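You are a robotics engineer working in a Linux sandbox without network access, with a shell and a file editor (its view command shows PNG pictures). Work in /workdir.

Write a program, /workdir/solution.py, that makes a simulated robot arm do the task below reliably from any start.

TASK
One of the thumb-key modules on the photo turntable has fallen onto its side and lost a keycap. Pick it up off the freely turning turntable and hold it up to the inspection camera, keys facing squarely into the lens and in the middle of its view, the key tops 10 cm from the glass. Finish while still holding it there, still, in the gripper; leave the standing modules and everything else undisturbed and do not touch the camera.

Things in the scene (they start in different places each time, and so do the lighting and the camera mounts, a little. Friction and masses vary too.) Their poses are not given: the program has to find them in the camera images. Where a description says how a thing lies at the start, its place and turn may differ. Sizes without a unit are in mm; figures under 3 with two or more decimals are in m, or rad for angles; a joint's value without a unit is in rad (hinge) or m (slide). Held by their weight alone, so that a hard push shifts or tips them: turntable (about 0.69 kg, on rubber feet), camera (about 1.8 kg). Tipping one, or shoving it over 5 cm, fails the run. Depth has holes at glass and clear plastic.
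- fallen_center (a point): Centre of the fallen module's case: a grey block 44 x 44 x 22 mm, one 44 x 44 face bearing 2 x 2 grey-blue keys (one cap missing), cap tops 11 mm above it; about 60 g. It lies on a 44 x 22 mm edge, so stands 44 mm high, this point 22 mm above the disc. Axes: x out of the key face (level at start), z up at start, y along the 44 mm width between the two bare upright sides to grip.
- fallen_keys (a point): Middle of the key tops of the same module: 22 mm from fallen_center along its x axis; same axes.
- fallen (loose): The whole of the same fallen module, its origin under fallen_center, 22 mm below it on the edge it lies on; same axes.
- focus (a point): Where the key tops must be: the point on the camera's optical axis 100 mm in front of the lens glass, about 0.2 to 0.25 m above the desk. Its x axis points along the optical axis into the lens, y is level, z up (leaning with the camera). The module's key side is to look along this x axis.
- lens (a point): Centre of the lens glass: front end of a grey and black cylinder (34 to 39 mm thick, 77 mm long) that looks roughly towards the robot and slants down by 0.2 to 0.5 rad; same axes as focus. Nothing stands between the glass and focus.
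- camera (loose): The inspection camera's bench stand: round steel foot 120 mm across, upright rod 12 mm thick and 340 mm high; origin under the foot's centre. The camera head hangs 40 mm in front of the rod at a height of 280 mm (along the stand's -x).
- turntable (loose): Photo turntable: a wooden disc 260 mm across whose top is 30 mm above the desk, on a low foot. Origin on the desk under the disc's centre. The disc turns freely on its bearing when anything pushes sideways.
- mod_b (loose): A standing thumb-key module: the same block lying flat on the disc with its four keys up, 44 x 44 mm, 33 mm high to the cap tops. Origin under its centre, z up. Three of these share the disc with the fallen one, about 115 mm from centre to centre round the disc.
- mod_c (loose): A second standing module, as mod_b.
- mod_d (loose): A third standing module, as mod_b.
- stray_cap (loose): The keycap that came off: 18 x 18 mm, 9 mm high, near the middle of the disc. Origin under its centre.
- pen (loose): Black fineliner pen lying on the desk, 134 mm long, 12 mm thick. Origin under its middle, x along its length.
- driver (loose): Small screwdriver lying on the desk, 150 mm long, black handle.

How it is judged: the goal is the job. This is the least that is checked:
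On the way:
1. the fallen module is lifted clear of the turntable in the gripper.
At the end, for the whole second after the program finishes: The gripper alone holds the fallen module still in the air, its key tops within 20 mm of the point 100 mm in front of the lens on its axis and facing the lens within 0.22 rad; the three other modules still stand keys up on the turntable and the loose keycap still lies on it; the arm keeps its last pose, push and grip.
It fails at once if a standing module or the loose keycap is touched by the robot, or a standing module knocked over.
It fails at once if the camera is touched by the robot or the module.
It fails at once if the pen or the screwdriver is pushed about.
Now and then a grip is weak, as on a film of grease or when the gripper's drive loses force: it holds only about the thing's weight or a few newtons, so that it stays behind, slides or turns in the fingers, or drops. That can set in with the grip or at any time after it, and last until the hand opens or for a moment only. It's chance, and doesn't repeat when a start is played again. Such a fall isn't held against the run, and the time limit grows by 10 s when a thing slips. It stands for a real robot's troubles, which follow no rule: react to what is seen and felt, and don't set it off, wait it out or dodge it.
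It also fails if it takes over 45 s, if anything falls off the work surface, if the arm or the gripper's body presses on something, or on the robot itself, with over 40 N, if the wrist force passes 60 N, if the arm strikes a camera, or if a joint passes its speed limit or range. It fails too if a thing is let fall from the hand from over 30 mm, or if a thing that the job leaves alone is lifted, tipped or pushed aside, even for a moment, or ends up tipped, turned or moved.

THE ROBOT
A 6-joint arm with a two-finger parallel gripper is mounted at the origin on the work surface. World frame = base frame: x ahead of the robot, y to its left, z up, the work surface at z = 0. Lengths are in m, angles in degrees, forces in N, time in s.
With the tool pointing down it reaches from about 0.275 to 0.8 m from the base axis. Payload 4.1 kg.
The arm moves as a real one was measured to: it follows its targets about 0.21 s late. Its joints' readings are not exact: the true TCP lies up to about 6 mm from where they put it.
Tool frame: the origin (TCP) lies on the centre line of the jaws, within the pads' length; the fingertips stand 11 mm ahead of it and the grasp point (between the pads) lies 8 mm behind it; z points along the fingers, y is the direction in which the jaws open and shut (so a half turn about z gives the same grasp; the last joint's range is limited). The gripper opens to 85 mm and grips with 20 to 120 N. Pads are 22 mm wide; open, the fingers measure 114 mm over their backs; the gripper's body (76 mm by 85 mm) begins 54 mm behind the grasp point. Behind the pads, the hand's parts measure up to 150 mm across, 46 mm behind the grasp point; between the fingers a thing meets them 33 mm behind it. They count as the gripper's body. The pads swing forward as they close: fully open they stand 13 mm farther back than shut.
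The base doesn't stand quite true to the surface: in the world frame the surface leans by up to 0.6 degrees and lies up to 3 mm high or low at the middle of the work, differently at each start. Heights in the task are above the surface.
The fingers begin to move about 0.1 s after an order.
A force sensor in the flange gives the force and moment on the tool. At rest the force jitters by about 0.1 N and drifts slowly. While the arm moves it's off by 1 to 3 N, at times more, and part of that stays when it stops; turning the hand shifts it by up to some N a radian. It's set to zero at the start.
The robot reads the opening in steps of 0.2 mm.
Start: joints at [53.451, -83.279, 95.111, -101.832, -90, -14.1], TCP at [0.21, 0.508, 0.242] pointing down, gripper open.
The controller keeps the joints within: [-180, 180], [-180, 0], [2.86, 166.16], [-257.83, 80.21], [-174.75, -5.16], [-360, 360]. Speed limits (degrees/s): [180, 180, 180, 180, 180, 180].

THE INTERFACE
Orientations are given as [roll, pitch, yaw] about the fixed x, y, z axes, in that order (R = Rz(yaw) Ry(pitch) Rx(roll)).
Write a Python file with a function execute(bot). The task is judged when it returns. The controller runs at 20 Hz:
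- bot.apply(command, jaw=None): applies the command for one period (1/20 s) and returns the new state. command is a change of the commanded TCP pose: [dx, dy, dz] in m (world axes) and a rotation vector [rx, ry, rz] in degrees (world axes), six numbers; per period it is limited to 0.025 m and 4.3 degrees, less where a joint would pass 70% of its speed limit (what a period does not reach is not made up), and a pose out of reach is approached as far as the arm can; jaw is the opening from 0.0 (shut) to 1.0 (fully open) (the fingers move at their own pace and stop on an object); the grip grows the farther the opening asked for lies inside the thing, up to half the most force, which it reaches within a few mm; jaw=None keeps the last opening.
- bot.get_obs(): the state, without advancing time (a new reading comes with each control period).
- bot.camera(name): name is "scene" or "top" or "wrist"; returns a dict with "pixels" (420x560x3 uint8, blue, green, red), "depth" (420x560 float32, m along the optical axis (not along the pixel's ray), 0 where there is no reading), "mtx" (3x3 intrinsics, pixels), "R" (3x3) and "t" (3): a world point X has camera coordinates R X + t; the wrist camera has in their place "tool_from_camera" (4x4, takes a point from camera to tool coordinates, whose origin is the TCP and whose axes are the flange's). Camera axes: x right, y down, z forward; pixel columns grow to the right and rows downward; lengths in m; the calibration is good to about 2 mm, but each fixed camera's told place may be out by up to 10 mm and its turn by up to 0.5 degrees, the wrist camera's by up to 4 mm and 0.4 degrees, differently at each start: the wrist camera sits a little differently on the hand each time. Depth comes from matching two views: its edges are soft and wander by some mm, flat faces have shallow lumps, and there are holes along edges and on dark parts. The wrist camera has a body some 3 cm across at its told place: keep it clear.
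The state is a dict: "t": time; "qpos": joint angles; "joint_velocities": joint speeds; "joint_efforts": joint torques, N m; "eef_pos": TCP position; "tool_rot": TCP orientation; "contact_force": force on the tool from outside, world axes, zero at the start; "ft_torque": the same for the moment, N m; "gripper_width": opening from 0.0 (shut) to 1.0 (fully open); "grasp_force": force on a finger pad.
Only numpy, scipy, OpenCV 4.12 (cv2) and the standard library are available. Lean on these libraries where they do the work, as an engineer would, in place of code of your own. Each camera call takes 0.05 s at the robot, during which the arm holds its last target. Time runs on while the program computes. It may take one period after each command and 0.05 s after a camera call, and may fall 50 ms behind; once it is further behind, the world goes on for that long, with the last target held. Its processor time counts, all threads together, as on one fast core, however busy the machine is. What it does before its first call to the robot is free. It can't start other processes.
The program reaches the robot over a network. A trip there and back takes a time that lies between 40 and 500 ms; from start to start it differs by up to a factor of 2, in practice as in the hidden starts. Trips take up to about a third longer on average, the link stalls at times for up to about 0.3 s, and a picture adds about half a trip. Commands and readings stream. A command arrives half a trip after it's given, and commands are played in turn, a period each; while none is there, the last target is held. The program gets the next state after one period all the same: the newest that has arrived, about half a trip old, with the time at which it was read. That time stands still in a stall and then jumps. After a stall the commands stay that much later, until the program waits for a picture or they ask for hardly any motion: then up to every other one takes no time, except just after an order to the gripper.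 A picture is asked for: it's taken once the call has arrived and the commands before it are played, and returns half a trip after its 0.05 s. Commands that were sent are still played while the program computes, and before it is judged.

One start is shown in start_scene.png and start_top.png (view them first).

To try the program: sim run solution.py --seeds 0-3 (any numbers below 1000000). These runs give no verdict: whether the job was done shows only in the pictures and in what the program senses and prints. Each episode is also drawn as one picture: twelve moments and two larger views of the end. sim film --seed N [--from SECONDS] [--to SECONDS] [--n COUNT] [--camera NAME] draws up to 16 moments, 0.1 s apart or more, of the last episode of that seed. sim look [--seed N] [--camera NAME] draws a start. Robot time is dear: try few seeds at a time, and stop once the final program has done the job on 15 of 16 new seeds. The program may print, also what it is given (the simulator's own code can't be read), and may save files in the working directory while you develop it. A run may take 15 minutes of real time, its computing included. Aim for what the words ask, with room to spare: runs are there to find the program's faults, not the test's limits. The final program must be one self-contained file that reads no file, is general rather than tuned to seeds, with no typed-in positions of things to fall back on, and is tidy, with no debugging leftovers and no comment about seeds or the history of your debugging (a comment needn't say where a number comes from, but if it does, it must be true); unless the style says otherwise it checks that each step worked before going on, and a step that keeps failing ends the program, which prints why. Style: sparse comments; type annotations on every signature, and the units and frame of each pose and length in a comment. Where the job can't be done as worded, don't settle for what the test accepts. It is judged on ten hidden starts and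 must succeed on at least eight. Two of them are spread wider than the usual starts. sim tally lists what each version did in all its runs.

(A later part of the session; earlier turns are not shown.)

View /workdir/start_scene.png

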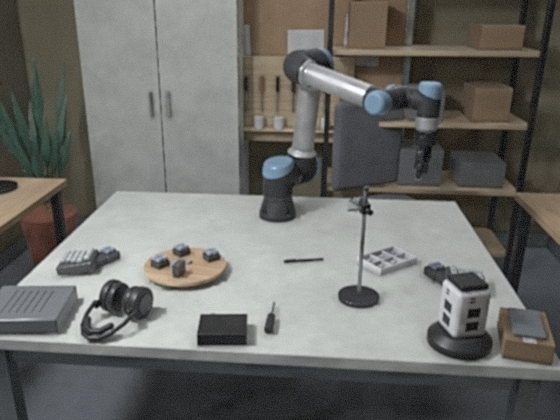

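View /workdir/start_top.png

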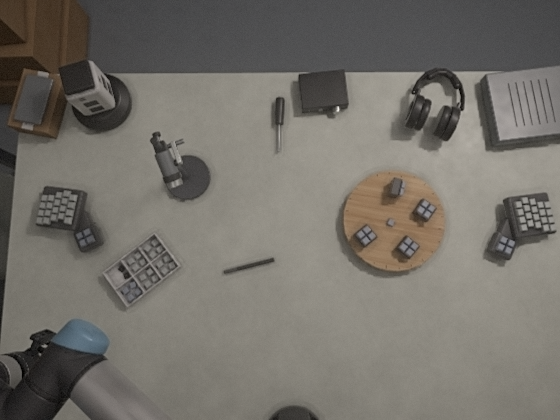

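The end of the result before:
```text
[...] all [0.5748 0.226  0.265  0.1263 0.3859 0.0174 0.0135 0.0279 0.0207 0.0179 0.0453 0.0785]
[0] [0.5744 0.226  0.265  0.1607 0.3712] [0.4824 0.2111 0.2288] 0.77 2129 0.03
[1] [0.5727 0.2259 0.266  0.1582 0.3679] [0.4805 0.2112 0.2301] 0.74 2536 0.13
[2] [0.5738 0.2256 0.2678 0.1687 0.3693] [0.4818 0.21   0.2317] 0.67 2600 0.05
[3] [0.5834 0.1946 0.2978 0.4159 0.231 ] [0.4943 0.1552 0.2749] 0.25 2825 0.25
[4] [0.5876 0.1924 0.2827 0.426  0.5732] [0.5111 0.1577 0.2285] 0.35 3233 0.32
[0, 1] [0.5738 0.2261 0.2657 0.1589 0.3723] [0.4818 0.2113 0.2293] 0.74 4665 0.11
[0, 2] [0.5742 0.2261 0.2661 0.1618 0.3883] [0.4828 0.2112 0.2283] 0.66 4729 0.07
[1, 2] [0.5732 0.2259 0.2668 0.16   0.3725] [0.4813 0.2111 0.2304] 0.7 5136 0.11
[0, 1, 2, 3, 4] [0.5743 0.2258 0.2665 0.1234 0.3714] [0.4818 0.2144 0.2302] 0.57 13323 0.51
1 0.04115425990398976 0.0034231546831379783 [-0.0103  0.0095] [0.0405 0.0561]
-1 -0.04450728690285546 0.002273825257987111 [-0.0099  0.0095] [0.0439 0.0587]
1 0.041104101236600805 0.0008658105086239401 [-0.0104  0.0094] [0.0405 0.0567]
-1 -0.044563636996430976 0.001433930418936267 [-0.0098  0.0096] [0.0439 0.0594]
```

```bash
cd /workdir; cat > solution.py <<'E'
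"""Pick the fallen key module off the turntable and hold its keys up to the inspection camera.

Lengths are in m and angles in rad. A pose is a 4x4 matrix, in the world frame unless noted.
Module frame: origin in the middle of the case, x out of the keys, y across the gripped sides.
Lens frame: origin in the middle of the glass, x along the optical axis into the lens, y level.
"""
from collections.abc import Callable, Iterator
from dataclasses import dataclass
from typing import Any

import cv2
import numpy as np
from scipy import ndimage
from scipy.optimize import least_squares
from scipy.spatial.transform import Rotation

Array = np.ndarray

PERIOD = 0.05  # s
TIME_LIMIT = 45.0  # s
SLIP_BONUS = 10.0  # s

# Denavit-Hartenberg table of the arm, up to the TCP (m, m, rad).
DH_D = (0.163, 0.0, 0.0, 0.134, 0.100, 0.2624)
DH_A = (0.0, -0.425, -0.392, 0.0, 0.0, 0.0)
DH_ALPHA = (np.pi / 2, 0.0, 0.0, np.pi / 2, -np.pi / 2, 0.0)
JOINT_MIN = np.radians([-175, -175, 10, -250, -165, -350])
JOINT_MAX = np.radians([175, -5, 158, 75, -15, 350])
MAX_SPEED = 0.46  # m/s, of the TCP
MAX_TURN = np.radians(82)  # rad/s, of the tool
MAX_JOINT_SPEED = np.radians(110)  # rad/s
RAMP_TIME = 0.3  # s
JAW_SPAN = 0.085  # m

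CASE_HALF = np.array([0.011, 0.022, 0.022])  # m, module frame
KEY_TOP = 0.022  # m, along the module's x
KEY_OFFSET = 0.0095  # m, of each cap's middle along the module's y and z
DISC_RADIUS = 0.130  # m
FOCUS_DISTANCE = 0.100  # m, from the glass
STAND_KEEP_OUT = 0.21  # m, level distance that the TCP keeps from the lens when passing by
CELL = 0.004  # m, of the height maps

UP = np.array([0.0, 0.0, 1.0])


class Abort(Exception):
    """The job cannot go on."""


class Slip(Exception):
    """The module has left the fingers."""


# ---------------------------------------------------------------- geometry

def pose_of(position: Any = (0.0, 0.0, 0.0), axes: str = "z", angles: Any = 0.0) -> Array:
    """Pose from a position (m) and Euler angles (rad) in scipy's notation."""
    pose = np.eye(4)
    pose[:3, :3] = Rotation.from_euler(axes, angles).as_matrix()
    pose[:3, 3] = position
    return pose


def tool_down(position: Array, yaw: float, tilt: float = 0.0) -> Array:
    """Tool pose with x heading along yaw and the fingers swung from down towards x by tilt."""
    return pose_of(position, "ZYX", [yaw, -tilt, np.pi])


def shifted(pose: Array, offset: Array) -> Array:
    """The pose moved by an offset (m, world axes)."""
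    return pose_of(offset) @ pose


def to_frame(pose: Array, points: Array) -> Array:
    """Points (m) expressed in the frame of the pose."""
    return (points - pose[:3, 3]) @ pose[:3, :3]


def from_frame(pose: Array, points: Array) -> Array:
    """Points (m) given in the frame of the pose, expressed in its parent frame."""
    return points @ pose[:3, :3].T + pose[:3, 3]


def heading(vector: Array) -> float:
    return float(np.arctan2(vector[1], vector[0]))


def angle_between(a: Array, b: Array) -> float:
    return float(np.arctan2(np.linalg.norm(np.cross(a, b)), a @ b))


def pose_step(start: Array, end: Array) -> Array:
    """Translation (m) and rotation vector (rad) from start to end, in world axes."""
    turn = Rotation.from_matrix(end[:3, :3] @ start[:3, :3].T).as_rotvec()
    return np.r_[end[:3, 3] - start[:3, 3], turn]


def solid_distance(excess: Array) -> Array:
    """Signed distance (m) to a box or cylinder, from how far points overshoot each half size."""
    return np.linalg.norm(np.maximum(excess, 0), axis=-1) + np.minimum(excess.max(axis=-1), 0)


def thin(points: Array, count: int) -> Array:
    return points[np.random.default_rng(0).permutation(len(points))[:count]]


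# ---------------------------------------------------------------- arm

def forward(joints: Array) -> tuple[Array, Array]:
    """TCP pose and geometric Jacobian (world axes) at the joint angles (rad)."""
    pose = np.diag([-1.0, -1.0, 1.0, 1.0])
    axes, origins = [], []
    for q, d, a, alpha in zip(joints - [0, 0, 0, 0, 0, np.pi / 2], DH_D, DH_A, DH_ALPHA):
        axes.append(pose[:3, 2])
        origins.append(pose[:3, 3])
        c, s, ca, sa = np.cos(q), np.sin(q), np.cos(alpha), np.sin(alpha)
        pose = pose @ [[c, -s * ca, s * sa, a * c], [s, c * ca, -c * sa, a * s],
                       [0, sa, ca, d], [0, 0, 0, 1]]
    return pose, np.hstack([np.cross(axes, pose[:3, 3] - origins), axes]).T


def inverse(pose: Array, joints: Array) -> Array | None:
    """Joint angles (rad) near the given ones that reach the pose within the limits, if any."""
    for _ in range(12):
        reached, jacobian = forward(joints)
        error = pose_step(reached, pose)
        if np.abs(error).max() < 5e-4:
            return joints if np.all((joints > JOINT_MIN) & (joints < JOINT_MAX)) else None
        joints = joints + np.clip(np.linalg.lstsq(jacobian, error, rcond=1e-3)[0], -0.4, 0.4)
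    return None


def interpolate(start: Array, goal: Array, via: Array, twist: float, shares: Array) -> Array:
    """Poses on a curve drawn towards the point via (m), turning by twist about the tool's z."""
    s = shares[:, None]
    swing = pose_step(start, goal @ pose_of(angles=-twist))[3:]
    turn = Rotation.from_rotvec(s * swing) * Rotation.from_matrix(start[:3, :3])
    poses = np.tile(np.eye(4), (len(s), 1, 1))
    poses[:, :3, :3] = (turn * Rotation.from_rotvec(s * twist * UP)).as_matrix()
    poses[:, :3, 3] = (1 - s) ** 2 * start[:3, 3] + 2 * s * (1 - s) * via + s ** 2 * goal[:3, 3]
    return poses


def plan(start: Array, joints: Array, goal: Array, via: Array | None = None,
         speed: float = MAX_SPEED) -> tuple[Array, Array] | None:
    """One pose per period and the last joint angles (rad), or None if the way is out of reach."""
    if via is None:
        via = (start[:3, 3] + goal[:3, 3]) / 2
    relative = start[:3, :3].T @ goal[:3, :3]
    shortest = np.arctan2(relative[1, 0] - relative[0, 1], relative[0, 0] + relative[1, 1])
    size = np.abs(pose_step(start, goal) * [25, 25, 25, 5, 5, 5]).max()
    shares = np.linspace(0, 1, int(size) + 3)
    for twist in (shortest, shortest - np.copysign(2 * np.pi, shortest)):
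        knots = interpolate(start, goal, via, twist, shares)
        q, times = joints, [0.0]
        for previous, knot in zip(knots, knots[1:]):
            last, q = q, inverse(knot, q)
            if q is None:
                break
            step = pose_step(previous, knot)
            times.append(times[-1] + max(np.linalg.norm(step[:3]) / speed,
                                         np.linalg.norm(step[3:]) / MAX_TURN,
                                         np.abs(q - last).max() / MAX_JOINT_SPEED, 1e-6))
        else:
            pace = np.convolve(np.ones(int(times[-1] / PERIOD) + 1),
                               np.ones(round(RAMP_TIME / PERIOD)))
            progress = np.interp(np.cumsum(pace) / pace.sum() * times[-1], times, shares)
            return interpolate(start, goal, via, twist, progress), q
    return None


@dataclass
class View:
    points: Array  # N x 3, m, world frame
    blueness: Array  # N, (blue - red) / (blue + red)
    tool: Array  # TCP pose when the picture was taken


def unproject(picture: dict[str, Any]) -> tuple[Array, Array]:
    """Points (m, camera frame) of all pixels, and the mask of those clear of holes and edges."""
    depth, mtx = picture["depth"], picture["mtx"]
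    rows, cols = np.indices(depth.shape)
    points = np.dstack([(cols - mtx[0, 2]) / mtx[0, 0] * depth,
                        (rows - mtx[1, 2]) / mtx[1, 1] * depth, depth])
    jump = cv2.morphologyEx(cv2.medianBlur(depth, 3), cv2.MORPH_GRADIENT, np.ones((3, 3)))
    stray = np.abs(depth - cv2.medianBlur(depth, 5))
    return points, (depth > 0) & (jump < 0.04 * depth) & (stray < 0.015 * depth)


class Arm:
    """Streams motions to the robot and keeps track of the commanded pose."""

    def __init__(self, bot: Any) -> None:
        self.bot = bot
        self.state = bot.get_obs()
        self.joints = np.radians(self.state["qpos"])  # rad, commanded
        self.pose = self.measured()  # commanded
        self.opening = JAW_SPAN  # m, commanded
        self.holding = False
        self.camera = self.calibrate_camera()  # wrist camera pose, tool frame

    def calibrate_camera(self) -> Array:
        """The told wrist camera pose (tool frame), moved sideways to centre the open pads."""
        picture = self.bot.camera("wrist")
        told = picture["tool_from_camera"]
        points, good = unproject(picture)
        x, y, z = from_frame(told, points[good]).T
        pad = (np.abs(x) < 0.006) & (np.abs(z + 0.017) < 0.008) & (np.abs(y) < 0.055)
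        left, right = y[pad & (y > 0)], y[pad & (y < 0)]
        if min(len(left), len(right)) < 20:
            return told
        return shifted(told, [0, -(np.median(left) + np.median(right)) / 2, 0])

    def measured(self) -> Array:
        return pose_of(self.state["eef_pos"], "xyz", np.radians(self.state["tool_rot"]))

    def width(self) -> float:
        """Measured opening (m)."""
        return self.state["gripper_width"] * JAW_SPAN

    def step(self, pose: Array) -> None:
        change = pose_step(self.pose, pose)
        command = np.r_[change[:3], np.degrees(change[3:])]
        self.state = self.bot.apply(command, jaw=self.opening / JAW_SPAN)
        self.pose = pose

    def check_hold(self) -> None:
        if self.holding and self.width() < 2 * CASE_HALF[1] - 0.005:
            raise Slip

    def can_reach(self, goal: Array) -> bool:
        return plan(self.pose, self.joints, goal) is not None

    def move(self, goal: Array, via: Array | None = None, speed: float = MAX_SPEED) -> None:
        """Send the way to the goal pose; via is a point (m) and speed is in m/s."""
        route = plan(self.pose, self.joints, goal, via, speed)
        if route is None:
            raise Abort(f"the point {goal[:3, 3].round(3)} is out of reach")
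        for pose in route[0]:
            self.step(pose)
        self.joints = route[1]

    def settle(self) -> None:
        """Wait until the arm is seen at rest on its commanded pose."""
        for _ in range(50):
            self.step(self.pose)
            error = pose_step(self.measured(), self.pose)
            still = np.abs(self.state["joint_velocities"]).max() < 2.0
            if still and np.linalg.norm(error[:3]) < 0.001 and np.linalg.norm(error[3:]) < 0.005:
                return
        if not still or np.linalg.norm(error[:3]) > 0.02:
            raise Abort("the arm does not reach its target")
        self.pose, self.joints = self.measured(), np.radians(self.state["qpos"])

    def set_opening(self, opening: float, speed: float) -> None:
        """Ramp the commanded opening (m) at a speed (m/s)."""
        count = int(abs(opening - self.opening) / speed / PERIOD) + 1
        for self.opening in np.linspace(self.opening, opening, count + 1)[1:]:
            self.step(self.pose)

    def wait_for(self, condition: Callable[[], bool], seconds: float) -> bool:
        for _ in range(round(seconds / PERIOD)):
            if condition():
                return True
            self.step(self.pose)
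        return condition()

    def aimed_at(self, point: Array, distance: float, yaw: float, tilt: float = 0.0) -> Array:
        """Tool pose that has the point (m) in the middle of the wrist view, at a distance (m)."""
        camera = tool_down(np.zeros(3), yaw, tilt) @ self.camera
        return tool_down(point - distance * camera[:3, 2] - camera[:3, 3], yaw, tilt)

    def look(self) -> View:
        self.settle()
        picture = self.bot.camera("wrist")
        self.step(self.pose)
        tool = self.measured()
        points, good = unproject(picture)
        blue, _, red = cv2.blur(picture["pixels"], (3, 3))[good].astype(float).T
        return View(from_frame(tool @ self.camera, points[good]),
                    (blue - red) / (blue + red + 10), tool)


# ---------------------------------------------------------------- the desk from above

class HeightMap:
    """Highest z (m) of a cloud in each cell of a square round a centre (m); NaN where unseen."""

    def __init__(self, points: Array, centre: Array, half: float) -> None:
        count = round(2 * half / CELL)
        self.corner = centre[:2] - half
        self.xy = self.corner + (np.dstack(np.indices((count, count))) + 0.5) * CELL
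        cells = np.floor((points[:, :2] - self.corner) / CELL).astype(int)
        inside = np.all((cells >= 0) & (cells < count), axis=1)
        z = np.full((count, count), -np.inf)
        np.maximum.at(z, tuple(cells[inside].T), points[inside, 2])
        self.z = np.where(np.isfinite(z), z, np.nan)

    def bumps(self) -> Iterator[tuple[Array, float]]:
        """Things about as big as a module: the point (m) under each, and its height (m)."""
        nearest = ndimage.distance_transform_edt(np.isnan(self.z), False, False, True)
        z = ndimage.median_filter(self.z[tuple(nearest)], 3)
        ground = ndimage.grey_opening(z, size=round(0.068 / CELL))
        rise = np.where(np.isnan(self.z), 0, z - ground)
        score = ndimage.gaussian_filter(np.where((rise > 0.015) & (rise < 0.06), rise, 0),
                                        0.009 / CELL)
        peaks = (score == ndimage.maximum_filter(score, round(0.04 / CELL))) & (score > 0.014)
        for cell in zip(*np.nonzero(peaks)):
            near = np.linalg.norm(self.xy - self.xy[cell], axis=2) < 0.02
            yield np.r_[self.xy[cell], ground[cell]], float(np.percentile(rise[near], 75))


@dataclass
class Survey:
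    desk: Array  # a, b, c of the desk plane z = a x + b y + c (m)
    fallen: list[Array]  # points (m) on the turntable under its modules, tallest module first
    head: Array  # point (m) on top of the inspection camera's barrel
    free: Array  # N x 2, m, places on the desk with room to set the module down

    def on_desk(self, xy: Array) -> Array:
        return np.r_[xy[:2], self.desk @ np.r_[xy[:2], 1]]


def survey(picture: dict[str, Any], tcp: Array) -> Survey:
    """Rough places of things from the top camera; tcp (m) tells where the arm is."""
    points, good = unproject(picture)
    points = (points[good] - picture["t"]) @ picture["R"]
    brightness = picture["pixels"][good].mean(axis=1)
    low = thin(points[np.abs(points[:, 2]) < 0.04], 3000)
    desk = least_squares(lambda p: low[:, :2] @ p[:2] + p[2] - low[:, 2], np.zeros(3),
                         loss="cauchy", f_scale=0.003).x
    points[:, 2] -= points[:, :2] @ desk[:2] + desk[2]
    centre, half = np.array([0.4, 0.0]), 0.66
    heights = HeightMap(points, centre, half)

    radius = np.hypot(*np.mgrid[-40:41, -40:41]) * CELL
    inner, rim = radius < DISC_RADIUS - 0.003, np.abs(radius - DISC_RADIUS - 0.015) < 0.01
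    raised = ((heights.z > 0.02) & (heights.z < 0.085)).astype(np.float32)
    match = cv2.filter2D(raised, -1, inner / inner.sum() - rim / rim.sum())
    if match.max() < 0.6:
        raise Abort("the turntable is not in the top view")
    disc = heights.xy.reshape(-1, 2)[match.argmax()]
    bumps = sorted(HeightMap(points, disc, DISC_RADIUS + 0.03).bumps(), key=lambda b: -b[1])
    fallen = [foot + UP * (desk @ np.r_[foot[:2], 1]) for foot, _ in bumps
              if np.linalg.norm(foot[:2] - disc) < DISC_RADIUS]

    along = np.clip(heights.xy @ tcp[:2] / (tcp[:2] @ tcp[:2]), 0, 1)
    off_arm = np.linalg.norm(heights.xy - along[..., None] * tcp[:2], axis=2) > 0.17
    high = (heights.z > 0.255) & (heights.z < 0.32) & off_arm
    density = ndimage.gaussian_filter(high.astype(float), 0.015 / CELL)
    if density.max() < 0.25:
        raise Abort("the inspection camera is not in the top view")
    near = np.linalg.norm(heights.xy - heights.xy.reshape(-1, 2)[density.argmax()], axis=2) < 0.06
    head = np.r_[heights.xy[high & near].mean(axis=0), np.median(heights.z[high & near])]
    head[2] += desk @ np.r_[head[:2], 1]

    dark = brightness < 0.6 * np.median(brightness[np.abs(points[:, 2]) < 0.003])
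    bare = ndimage.binary_closing(np.abs(heights.z) < 0.007)
    bare &= np.isnan(HeightMap(points[dark], centre, half).z)
    reach = np.linalg.norm(heights.xy, axis=2)
    free = ((ndimage.distance_transform_edt(bare) * CELL > 0.065) & (reach > 0.38) & (reach < 0.68)
            & (np.linalg.norm(heights.xy - head[:2], axis=2) > STAND_KEEP_OUT + 0.03))
    return Survey(desk, fallen, head, heights.xy[free])


# ---------------------------------------------------------------- the inspection camera

def head_distance(lens: Array, points: Array) -> Array:
    """Signed distance (m) of points to the stepped barrel and the rod behind it."""
    x, y, z = to_frame(lens, points).T
    barrel = [solid_distance(np.c_[np.abs(x - (a + b) / 2) - (b - a) / 2, np.hypot(y, z) - radius])
              for a, b, radius in ((0, 0.03, 0.016), (0.013, 0.028, 0.0195), (0.02, 0.077, 0.017))]
    pivot = from_frame(lens, np.array([0.046, 0, 0]))
    offset = points - pivot - 0.04 * np.cross(lens[:3, 1], UP)
    rod = solid_distance(np.c_[offset[:, 2] - 0.06, np.hypot(*offset[:, :2].T) - 0.006])
    return np.min([*barrel, rod], axis=0)


def fit_lens(view: View, head: Array) -> Array | None:
    """Lens pose from a wrist view of the camera head, which is near the point head (m)."""
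    points = thin(view.points[np.linalg.norm(view.points - head, axis=1) < 0.09], 700)
    if len(points) < 300:
        return None

    def lens_of(p: Array) -> Array:
        return pose_of(p[:3], "ZY", [p[3], -p[4]])

    def residual(p: Array) -> Array:
        return head_distance(lens_of(p), points)

    rod = np.median(points[points[:, 2] > np.percentile(points[:, 2], 96)], axis=0)
    starts = [np.r_[rod[:2] - 0.08 * np.array([np.cos(yaw), np.sin(yaw)]), head[2] - drop, yaw, 0.35]
              for yaw in heading(head) + np.linspace(-1.0, 1.0, 15) for drop in (0.018, 0.028, 0.038)]
    best = min(starts, key=lambda p: np.minimum(np.abs(residual(p)), 0.008).sum())
    for loss, scale in (("cauchy", 0.003), ("arctan", 0.002)):
        best = least_squares(residual, best, loss=loss, f_scale=scale,
                             x_scale=[1, 1, 1, 20, 20], max_nfev=30).x
    fits = np.mean(np.abs(residual(best)) < 0.002) > 0.55
    return lens_of(best) if fits and 0.1 < best[4] < 0.65 else None


# ---------------------------------------------------------------- the module

def module_distance(module: Array, points: Array) -> Array:
    """Signed distance (m) of points to the case and its tapering caps."""
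    local = to_frame(module, points)
    cap_half = 0.007 + 0.22 * np.clip(KEY_TOP - local[:, :1], 0, 0.009)
    caps = np.c_[np.abs(local[:, 0] - KEY_TOP / 2) - KEY_TOP / 2,
                 np.abs(np.abs(local[:, 1:]) - KEY_OFFSET) - cap_half]
    return np.minimum(solid_distance(np.abs(local) - CASE_HALF), solid_distance(caps))


def refine(points: Array, model: Callable[[Array], Array], start: Array) -> tuple[Array, float]:
    """Module pose fitted over three lengths (m) and an angle, and the share of points on it."""
    fit = least_squares(lambda p: module_distance(model(p), points), start, loss="cauchy",
                        f_scale=0.0015, x_scale=[1, 1, 1, 50], max_nfev=20, ftol=1e-4)
    return model(fit.x), float(np.mean(np.exp(-(fit.fun / 0.002) ** 2)))


def has_all_caps(module: Array, view: View) -> bool:
    local = to_frame(module, view.points)
    local = local[np.abs(local).max(axis=1) < 0.03]
    for corner in ((1, 1), (1, -1), (-1, 1), (-1, -1)):
        key = local[np.abs(local[:, 1:] - KEY_OFFSET * np.array(corner)).max(axis=1) < 0.006, 0]
        if len(key) > 10 and np.percentile(key, 30) < KEY_TOP - 0.003:
            return False
    return True


def fit_resting(view: View, foot: Array) -> Array | None:
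    """Pose of a module lying on an edge, keys up or keys down above the point foot (m)."""
    spread = np.linalg.norm(view.points[:, :2] - foot[:2], axis=1)
    rise = view.points[:, 2] - foot[2]
    body = (spread < 0.04) & (rise > 0.008) & (rise < 0.06)
    if body.sum() < 200:
        return None
    points = thin(view.points[body], 500)
    top = np.percentile(points[:, 2], 90)
    middle = points[points[:, 2] > top - 0.005, :2].mean(axis=0)
    if top - foot[2] > 0.0395:
        lies = [(0.0, CASE_HALF[2], 0.0), (0.0, CASE_HALF[2], np.pi)]
    else:
        lies = [(-np.pi / 2, KEY_TOP, 0.0), (np.pi / 2, CASE_HALF[0], 0.0)]
    fits, axis = [], None
    for pitch, depth, turn in lies:
        def model(p: Array, pitch: float = pitch) -> Array:
            return pose_of(p[:3], "ZY", [p[3], pitch])

        starts = [np.r_[middle, top - depth, yaw] for yaw in turn + np.arange(0, np.pi, 0.2)]
        start = min(starts, key=lambda p: np.minimum(
            np.abs(module_distance(model(p), points)), 0.005).sum())
        fits.append(refine(points, model, start))
    module, quality = max(fits, key=lambda fit: fit[1])
    print("  rest", [(round(f[1], 2), round(heading(f[0][:, 0]), 2)) for f in fits], module[:3, 3].round(4), round(top - foot[2], 4))
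    if quality < 0.55 or (module[2, 0] > 0.7 and has_all_caps(module, view)):
        return None
    return module


def without_hand(view: View) -> View:
    beyond = to_frame(view.tool, view.points)[:, 2] > 0.022
    return View(view.points[beyond], view.blueness[beyond], view.tool)


def find_module(view: View, expected: Array, radius: float) -> Array | None:
    """Pose of the module that is not standing whole, within a radius (m) of a point (m)."""
    view = without_hand(view)
    bumps = HeightMap(view.points, expected, radius + 0.08).bumps()
    gaps = [(np.linalg.norm(foot[:2] - expected[:2]), foot) for foot, _ in bumps]
    for gap, foot in sorted(gaps, key=lambda entry: entry[0]):
        if gap < radius and (module := fit_resting(view, foot)) is not None:
            return module
    return None


def fit_held(view: View, expected: Array) -> Array | None:
    """Module pose (tool frame) between the pads, where it may have left the expected one."""
    points = to_frame(view.tool, view.points)
    between = (np.abs(points[:, 1]) < 0.018) & (np.abs(points[:, 0]) < 0.05) & (points[:, 2] > -0.04)
    points = thin(points[between & (module_distance(expected, points) < 0.025)], 500)
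    return expected


# ---------------------------------------------------------------- the job

def execute(bot: Any) -> None:
    arm = Arm(bot)
    s = survey(bot.camera("top"), arm.pose[:3, 3])
    print(s.head, s.fallen, len(s.free), arm.camera[:3, 3])
    for tilt in (68, 40):
        arm.move(arm.aimed_at(s.head, 0.27, heading(s.head), np.radians(tilt)))
        lens = fit_lens(arm.look(), s.head)
        print(arm.state["t"], lens[:3, 3], lens[:3, 0])
    goal = arm.aimed_at(s.fallen[0] + 0.02 * UP, 0.27, heading(s.fallen[0]))
    arm.move(goal, via=np.array([arm.pose[0, 3] - .05, goal[1, 3], 0.3]))
    m = find_module(arm.look(), s.fallen[0], 0.05)
    arm.opening = 0.062
    arm.move(tool_down(m[:3, 3] + 0.07 * UP, heading(m[:, 0])))
    m = find_module(arm.look(), m[:3, 3], 0.03)
    g = tool_down(m[:3, 3], heading(m[:, 0]))
    arm.move(shifted(g, 0.05 * UP))
    arm.move(g, speed=0.15)
    arm.look()
    arm.set_opening(0.03, 0.06)
    arm.wait_for(lambda: arm.state["grasp_force"] > 20, 1.5)
    print(arm.state["t"], arm.width(), arm.state["grasp_force"])
    arm.look()
    arm.move(shifted(g, 0.025 * UP), speed=0.15)
    arm.look()
    arm.move(shifted(g, 0.09 * UP))
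    hold = lens @ pose_of([-0.122, 0, 0], "x", np.pi)
    arm.move(shifted(hold, -0.05 * lens[:3, 0]), via=np.array([hold[0, 3] - .08, g[1, 3], 0.2]))
    arm.move(hold)
    arm.look()
    arm.look()
    print(arm.state["t"], arm.width(), arm.state["grasp_force"])
E
cat > harness.py <<'E'

import pickle as _pk, os as _os
_exec=execute
class _Rec:
    def __init__(s,b): s.b=b;s.log=[];s.pics=[]
    def get_obs(s): return s.b.get_obs()
    def apply(s,c,jaw=None):
        o=s.b.apply(c,jaw);s.log.append((np.array(c),jaw,o));return o
    def camera(s,n):
        c=s.b.camera(n);s.pics.append((n,c,len(s.log)));return c
def execute(bot):
    np.set_printoptions(precision=4,suppress=True,linewidth=170)
    r=_Rec(bot)
    try:_exec(r)
    finally:
        k=len(_os.listdir('rec'));print('rec',k)
        _pk.dump((r.log,r.pics),open(f'rec/{k}.pkl','wb'))
E
mkdir -p rec; cat > off.py <<'E'
from solution import *
import pickle,glob,time
np.set_printoptions(precision=4,suppress=True,linewidth=170)
def mk(c,o):
    T=pose_of(o['eef_pos'],'xyz',np.radians(o['tool_rot']));p,g=unproject(c)
    b,_,r=cv2.blur(c['pixels'],(3,3))[g].astype(float).T
    return View(from_frame(T@c['tool_from_camera'],p[g]),(b-r)/(b+r+10),T)
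if __name__=='__main__':
  for f in sorted(glob.glob('data/g*')):
    d=pickle.load(open(f,'rb'));t=time.time();s=survey(d['top'],d['obs']['eef_pos']);print(s.head,len(s.fallen),s.fallen[0],len(s.free),time.time()-t)
  print(pose_step(forward(np.radians(d['obs']['qpos']))[0],pose_of(d['obs']['eef_pos'],'xyz',np.radians(d['obs']['tool_rot']))))
  for f in sorted(glob.glob('data/e*')):
    d=pickle.load(open(f,'rb'));s=survey(d['top'],np.array([.21,.5,.2]))
    for c,o in d['views'][:4]:
        t=time.time();l=fit_lens(mk(c,o),s.head);print(None if l is None else (l[:3,3],l[:3,0]),time.time()-t)
    for c,o in d['views'][5:]:
        t=time.time();v=mk(c,o);find_module(v,s.fallen[0],.05);print(time.time()-t)
        for ft in s.fallen[1:]:print('   standing->',find_module(v,ft,.03) is not None)
E
OMP_NUM_THREADS=1 python off.py
```

```text
Traceback (most recent call last):
  File "/workdir/off.py", line 10, in <module>
    d=pickle.load(open(f,'rb'));t=time.time();s=survey(d['top'],d['obs']['eef_pos']);print(s.head,len(s.fallen),s.fallen[0],len(s.free),time.time()-t)
                                                                                                                ~~~~~~~~^^^
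IndexError: list index out of range
```

```bash
cd /workdir; cat > t.py <<'E'
from off import *
import solution as S
ims=[]
ob=S.HeightMap.bumps
def b(self):
    nearest = ndimage.distance_transform_edt(np.isnan(self.z), return_distances=False,return_indices=True)
    z = ndimage.median_filter(self.z[tuple(nearest)], 3)
    ground = ndimage.grey_opening(z, size=round(0.068 / CELL))
    col=lambda z:cv2.applyColorMap(np.clip(np.nan_to_num(z)/.08*255,0,255).astype('u1'),cv2.COLORMAP_TURBO)
    ims.append(np.vstack([col(self.z),col(ground),col(z-ground)]));r=list(ob(self));print(r);return r
S.HeightMap.bumps=b
for f in sorted(glob.glob('data/g*')):
    d=pickle.load(open(f,'rb'));s=survey(d['top'],d['obs']['eef_pos'])
cv2.imwrite('a.png',cv2.resize(np.hstack(ims),None,fx=3,fy=3,interpolation=0))
E
python t.py
```

View /workdir/a.png

```text
[]
[]
[]
[]
[]
[]
[]
[]
```

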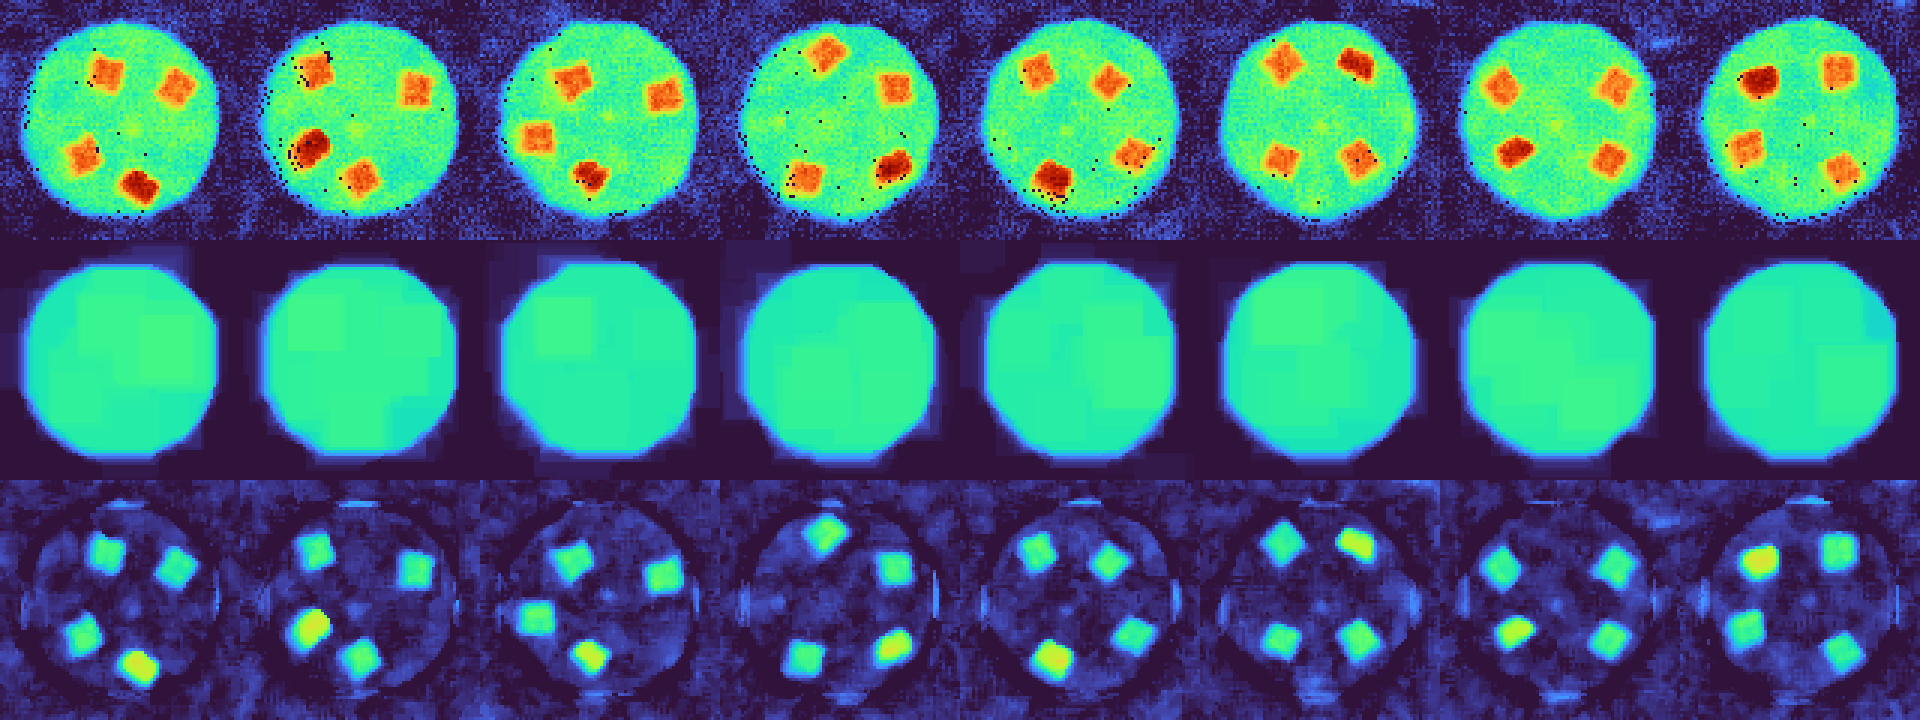

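```bash
cd /workdir; python - <<'E'
s=open('solution.py').read()
s=s.replace("""nearest = ndimage.distance_transform_edt(np.isnan(self.z), False, False, True)""","""_, nearest = ndimage.distance_transform_edt(np.isnan(self.z), return_indices=True)""")
open('solution.py','w').write(s)
E
OMP_NUM_THREADS=1 python off.py
```

```text
[0.6495 0.2782 0.3   ] 4 [ 0.552  -0.208   0.0334] 6277 0.09502625465393066
[0.633  0.2013 0.3003] 4 [ 0.52   -0.348   0.0329] 5447 0.0838632583618164
[0.6145 0.2414 0.2889] 4 [ 0.548 -0.192  0.023] 5272 0.08004260063171387
[0.652  0.3563 0.2977] 4 [ 0.592  -0.22    0.0366] 9025 0.0819234848022461
[0.6766 0.27   0.2833] 4 [ 0.66   -0.128   0.0193] 7540 0.08091163635253906
[0.625  0.3555 0.2919] 4 [0.472  0.016  0.0265] 8394 0.08149909973144531
[0.5543 0.333  0.2948] 4 [ 0.536 -0.18   0.037] 6420 0.08178973197937012
[0.6659 0.3177 0.2989] 4 [ 0.524 -0.188  0.029] 7242 0.08442282676696777
[ 0. -0.  0.  0. -0. -0.]
(array([0.5932, 0.2659, 0.2682]), array([0.8798, 0.2654, 0.3944])) 0.0797276496887207
(array([0.5919, 0.2657, 0.2692]), array([0.8791, 0.2597, 0.3998])) 0.07232332229614258
(array([0.5928, 0.2661, 0.2713]), array([0.8792, 0.2601, 0.3992])) 0.09053707122802734
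(array([0.5977, 0.2671, 0.2702]), array([0.8786, 0.2585, 0.4016])) 0.09003329277038574
  rest [(0.91, 2.46), (0.71, -0.74)] [ 0.5441 -0.2134  0.0591] 0.0437
0.06772089004516602
  rest [(0.92, 0.46), (0.65, 0.32)] [ 0.502  -0.2883  0.047 ] 0.0318
   standing-> False
  rest [(0.67, 1.57), (0.59, -0.46)] [ 0.4088 -0.2626  0.0465] 0.0313
   standing-> True
  rest [(0.9, 0.98), (0.62, 1.11)] [ 0.4133 -0.1645  0.0474] 0.032
   standing-> False
  rest [(0.93, 2.47), (0.7, -0.8)] [ 0.5446 -0.2131  0.0595] 0.0436
0.06718134880065918
  rest [(0.57, 1.33), (0.63, 1.33)] [ 0.5023 -0.2924  0.0579] 0.0317
   standing-> True
  rest [(0.63, 2.67), (0.64, -0.17)] [ 0.3908 -0.2562  0.0522] 0.0271
   standing-> True
  rest [(0.55, 0.46), (0.61, 2.55)] [ 0.4124 -0.1644  0.058 ] 0.0316
   standing-> True
(array([0.5744, 0.2258, 0.2649]), array([0.9176, 0.153 , 0.3669])) 0.08994746208190918
(array([0.5732, 0.2261, 0.2661]), array([0.9215, 0.1433, 0.3611])) 0.10060453414916992
(array([0.574 , 0.2256, 0.2677]), array([0.9181, 0.1572, 0.3638])) 0.08915948867797852
(array([0.5757, 0.2232, 0.2666]), array([0.922 , 0.1293, 0.3648])) 0.09795117378234863
  rest [(0.9, 2.34), (0.75, -0.73)] [ 0.5539 -0.2081  0.0572] 0.0431
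0.06017613410949707
   standing-> False
  rest [(0.89, 0.59), (0.65, 2.47)] [ 0.4255 -0.231   0.0467] 0.0318
   standing-> False
  rest [(0.91, 0.79), (0.6, 0.79)] [ 0.504  -0.2793  0.0467] 0.0321
   standing-> False
  rest [(0.92, 2.36), (0.77, -0.81)] [ 0.5543 -0.2079  0.0575] 0.0432
0.05709242820739746
   standing-> False
  rest [(0.92, 0.64), (0.65, 2.21)] [ 0.4257 -0.2311  0.0469] 0.0318
   standing-> False
  rest [(0.49, 0.79), (0.62, 1.57)] [ 0.5035 -0.2801  0.057 ] 0.0317
   standing-> True
```

```bash
cd /workdir; sed -i 's/quality < 0.55/quality < 0.74/' solution.py; cat solution.py harness.py > dev.py; sim run dev.py --seeds 0-3
```

```text
seed 0: ran (18.73 s)
  peaks (forces smoothed over 0.04 s; joint_speed as a share of its limit): {'wrist_N': 3.12, 'joint_speed': 0.6}
  printed:
    [0.6495 0.2782 0.3   ] [array([ 0.552 , -0.208 ,  0.0334]), array([ 0.512 , -0.28  ,  0.0342]), array([ 0.4   , -0.252 ,  0.0356]), array([ 0.42 , -0.16 ,  0.037])] 6277 [ 0.0832 -0.0106 -0.132 ]
    2.5083 [0.5921 0.2679 0.2684] [0.8767 0.2654 0.4012]
    4.1833 [0.5908 0.2681 0.2696] [0.8781 0.259  0.4024]
      rest [(0.91, 2.47), (0.68, -0.7)] [ 0.5448 -0.2099  0.0592] 0.0438
      rest [(0.91, 2.47), (0.91, 2.47)] [ 0.5487 -0.2135  0.0594] 0.0434
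    11.8583 0.042918032786885246 60.18245995044708
    17.2917 0.042918032786885246 60.82691431045532
    rec 1
seed 1: ran (19.86 s)
  peaks (forces smoothed over 0.04 s; joint_speed as a share of its limit): {'wrist_N': 3.42, 'joint_speed': 0.59}
  printed:
    [0.6145 0.2414 0.2889] [array([ 0.548, -0.192,  0.023]), array([ 0.444, -0.096,  0.025]), array([ 0.496 , -0.264 ,  0.0227]), array([ 0.42  , -0.216 ,  0.0264])] 5272 [ 0.0832 -0.0065 -0.132 ]
    2.7583 [0.5747 0.2246 0.2653] [0.921  0.1473 0.3605]
    4.6333 [0.5736 0.2243 0.2665] [0.9208 0.1481 0.3609]
      rest [(0.91, 2.37), (0.71, -0.74)] [ 0.5543 -0.2093  0.0575] 0.0431
      rest [(0.9, 2.35), (0.62, -0.49)] [ 0.5573 -0.2119  0.0574] 0.0432
    12.4667 0.04309320843091335 52.5991952419281
    18.3833 0.042918032786885246 60.8414626121521
    rec 2
seed 2: ran (17.46 s)
  peaks (forces smoothed over 0.04 s; joint_speed as a share of its limit): {'wrist_N': 3.38, 'joint_speed': 0.55}
  printed:
    [0.633  0.2013 0.3003] [array([ 0.52  , -0.348 ,  0.0329]), array([ 0.564, -0.284,  0.034]), array([ 0.42  , -0.344 ,  0.0337]), array([ 0.448 , -0.208 ,  0.0339])] 5447 [ 0.0832 -0.0098 -0.132 ]
    2.6417 [0.5797 0.2038 0.2698] [ 0.9648 -0.0415  0.2597]
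    4.2667 [0.5777 0.2037 0.2707] [ 0.9638 -0.0448  0.2627]
      rest [(0.9, 0.7), (0.71, -2.43)] [ 0.5088 -0.3533  0.0531] 0.0432
      rest [(0.91, 0.69), (0.6, -2.69)] [ 0.509  -0.3569  0.0532] 0.043
    11.0917 0.042918032786885246 60.50281047821045
    16.0583 0.042918032786885246 60.82534074783325
    rec 0
seed 3: ran (20.21 s)
  peaks (forces smoothed over 0.04 s; joint_speed as a share of its limit): {'wrist_N': 3.23, 'joint_speed': 0.55}
  printed:
    [0.652  0.3563 0.2977] [array([ 0.592 , -0.22  ,  0.0366]), array([ 0.44  , -0.308 ,  0.0333]), array([ 0.488 , -0.216 ,  0.0357]), array([ 0.608, -0.332,  0.037])] 9025 [ 0.0832 -0.0095 -0.132 ]
    2.7 [0.6045 0.3531 0.2705] [0.9007 0.2943 0.3196]
    4.4667 [0.6042 0.353  0.2713] [0.9005 0.2952 0.3193]
      rest [(0.7, 0.29), (0.93, -2.88)] [ 0.5957 -0.212   0.0564] 0.0439
      rest [(0.9, -2.89), (0.9, -2.89)] [ 0.596  -0.2125  0.0564] 0.0436
    12.4417 0.042918032786885246 60.5705451965332
    18.7583 0.042217330210772834 66.8782103061676
    rec 3
seed 0 drawn, picture: /workdir/pics/film_14_0.png
seed 1 drawn, picture: /workdir/pics/film_14_1.png
seed 2 drawn, picture: /workdir/pics/film_14_2.png
seed 3 drawn, picture: /workdir/pics/film_14_3.png
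4 run
```

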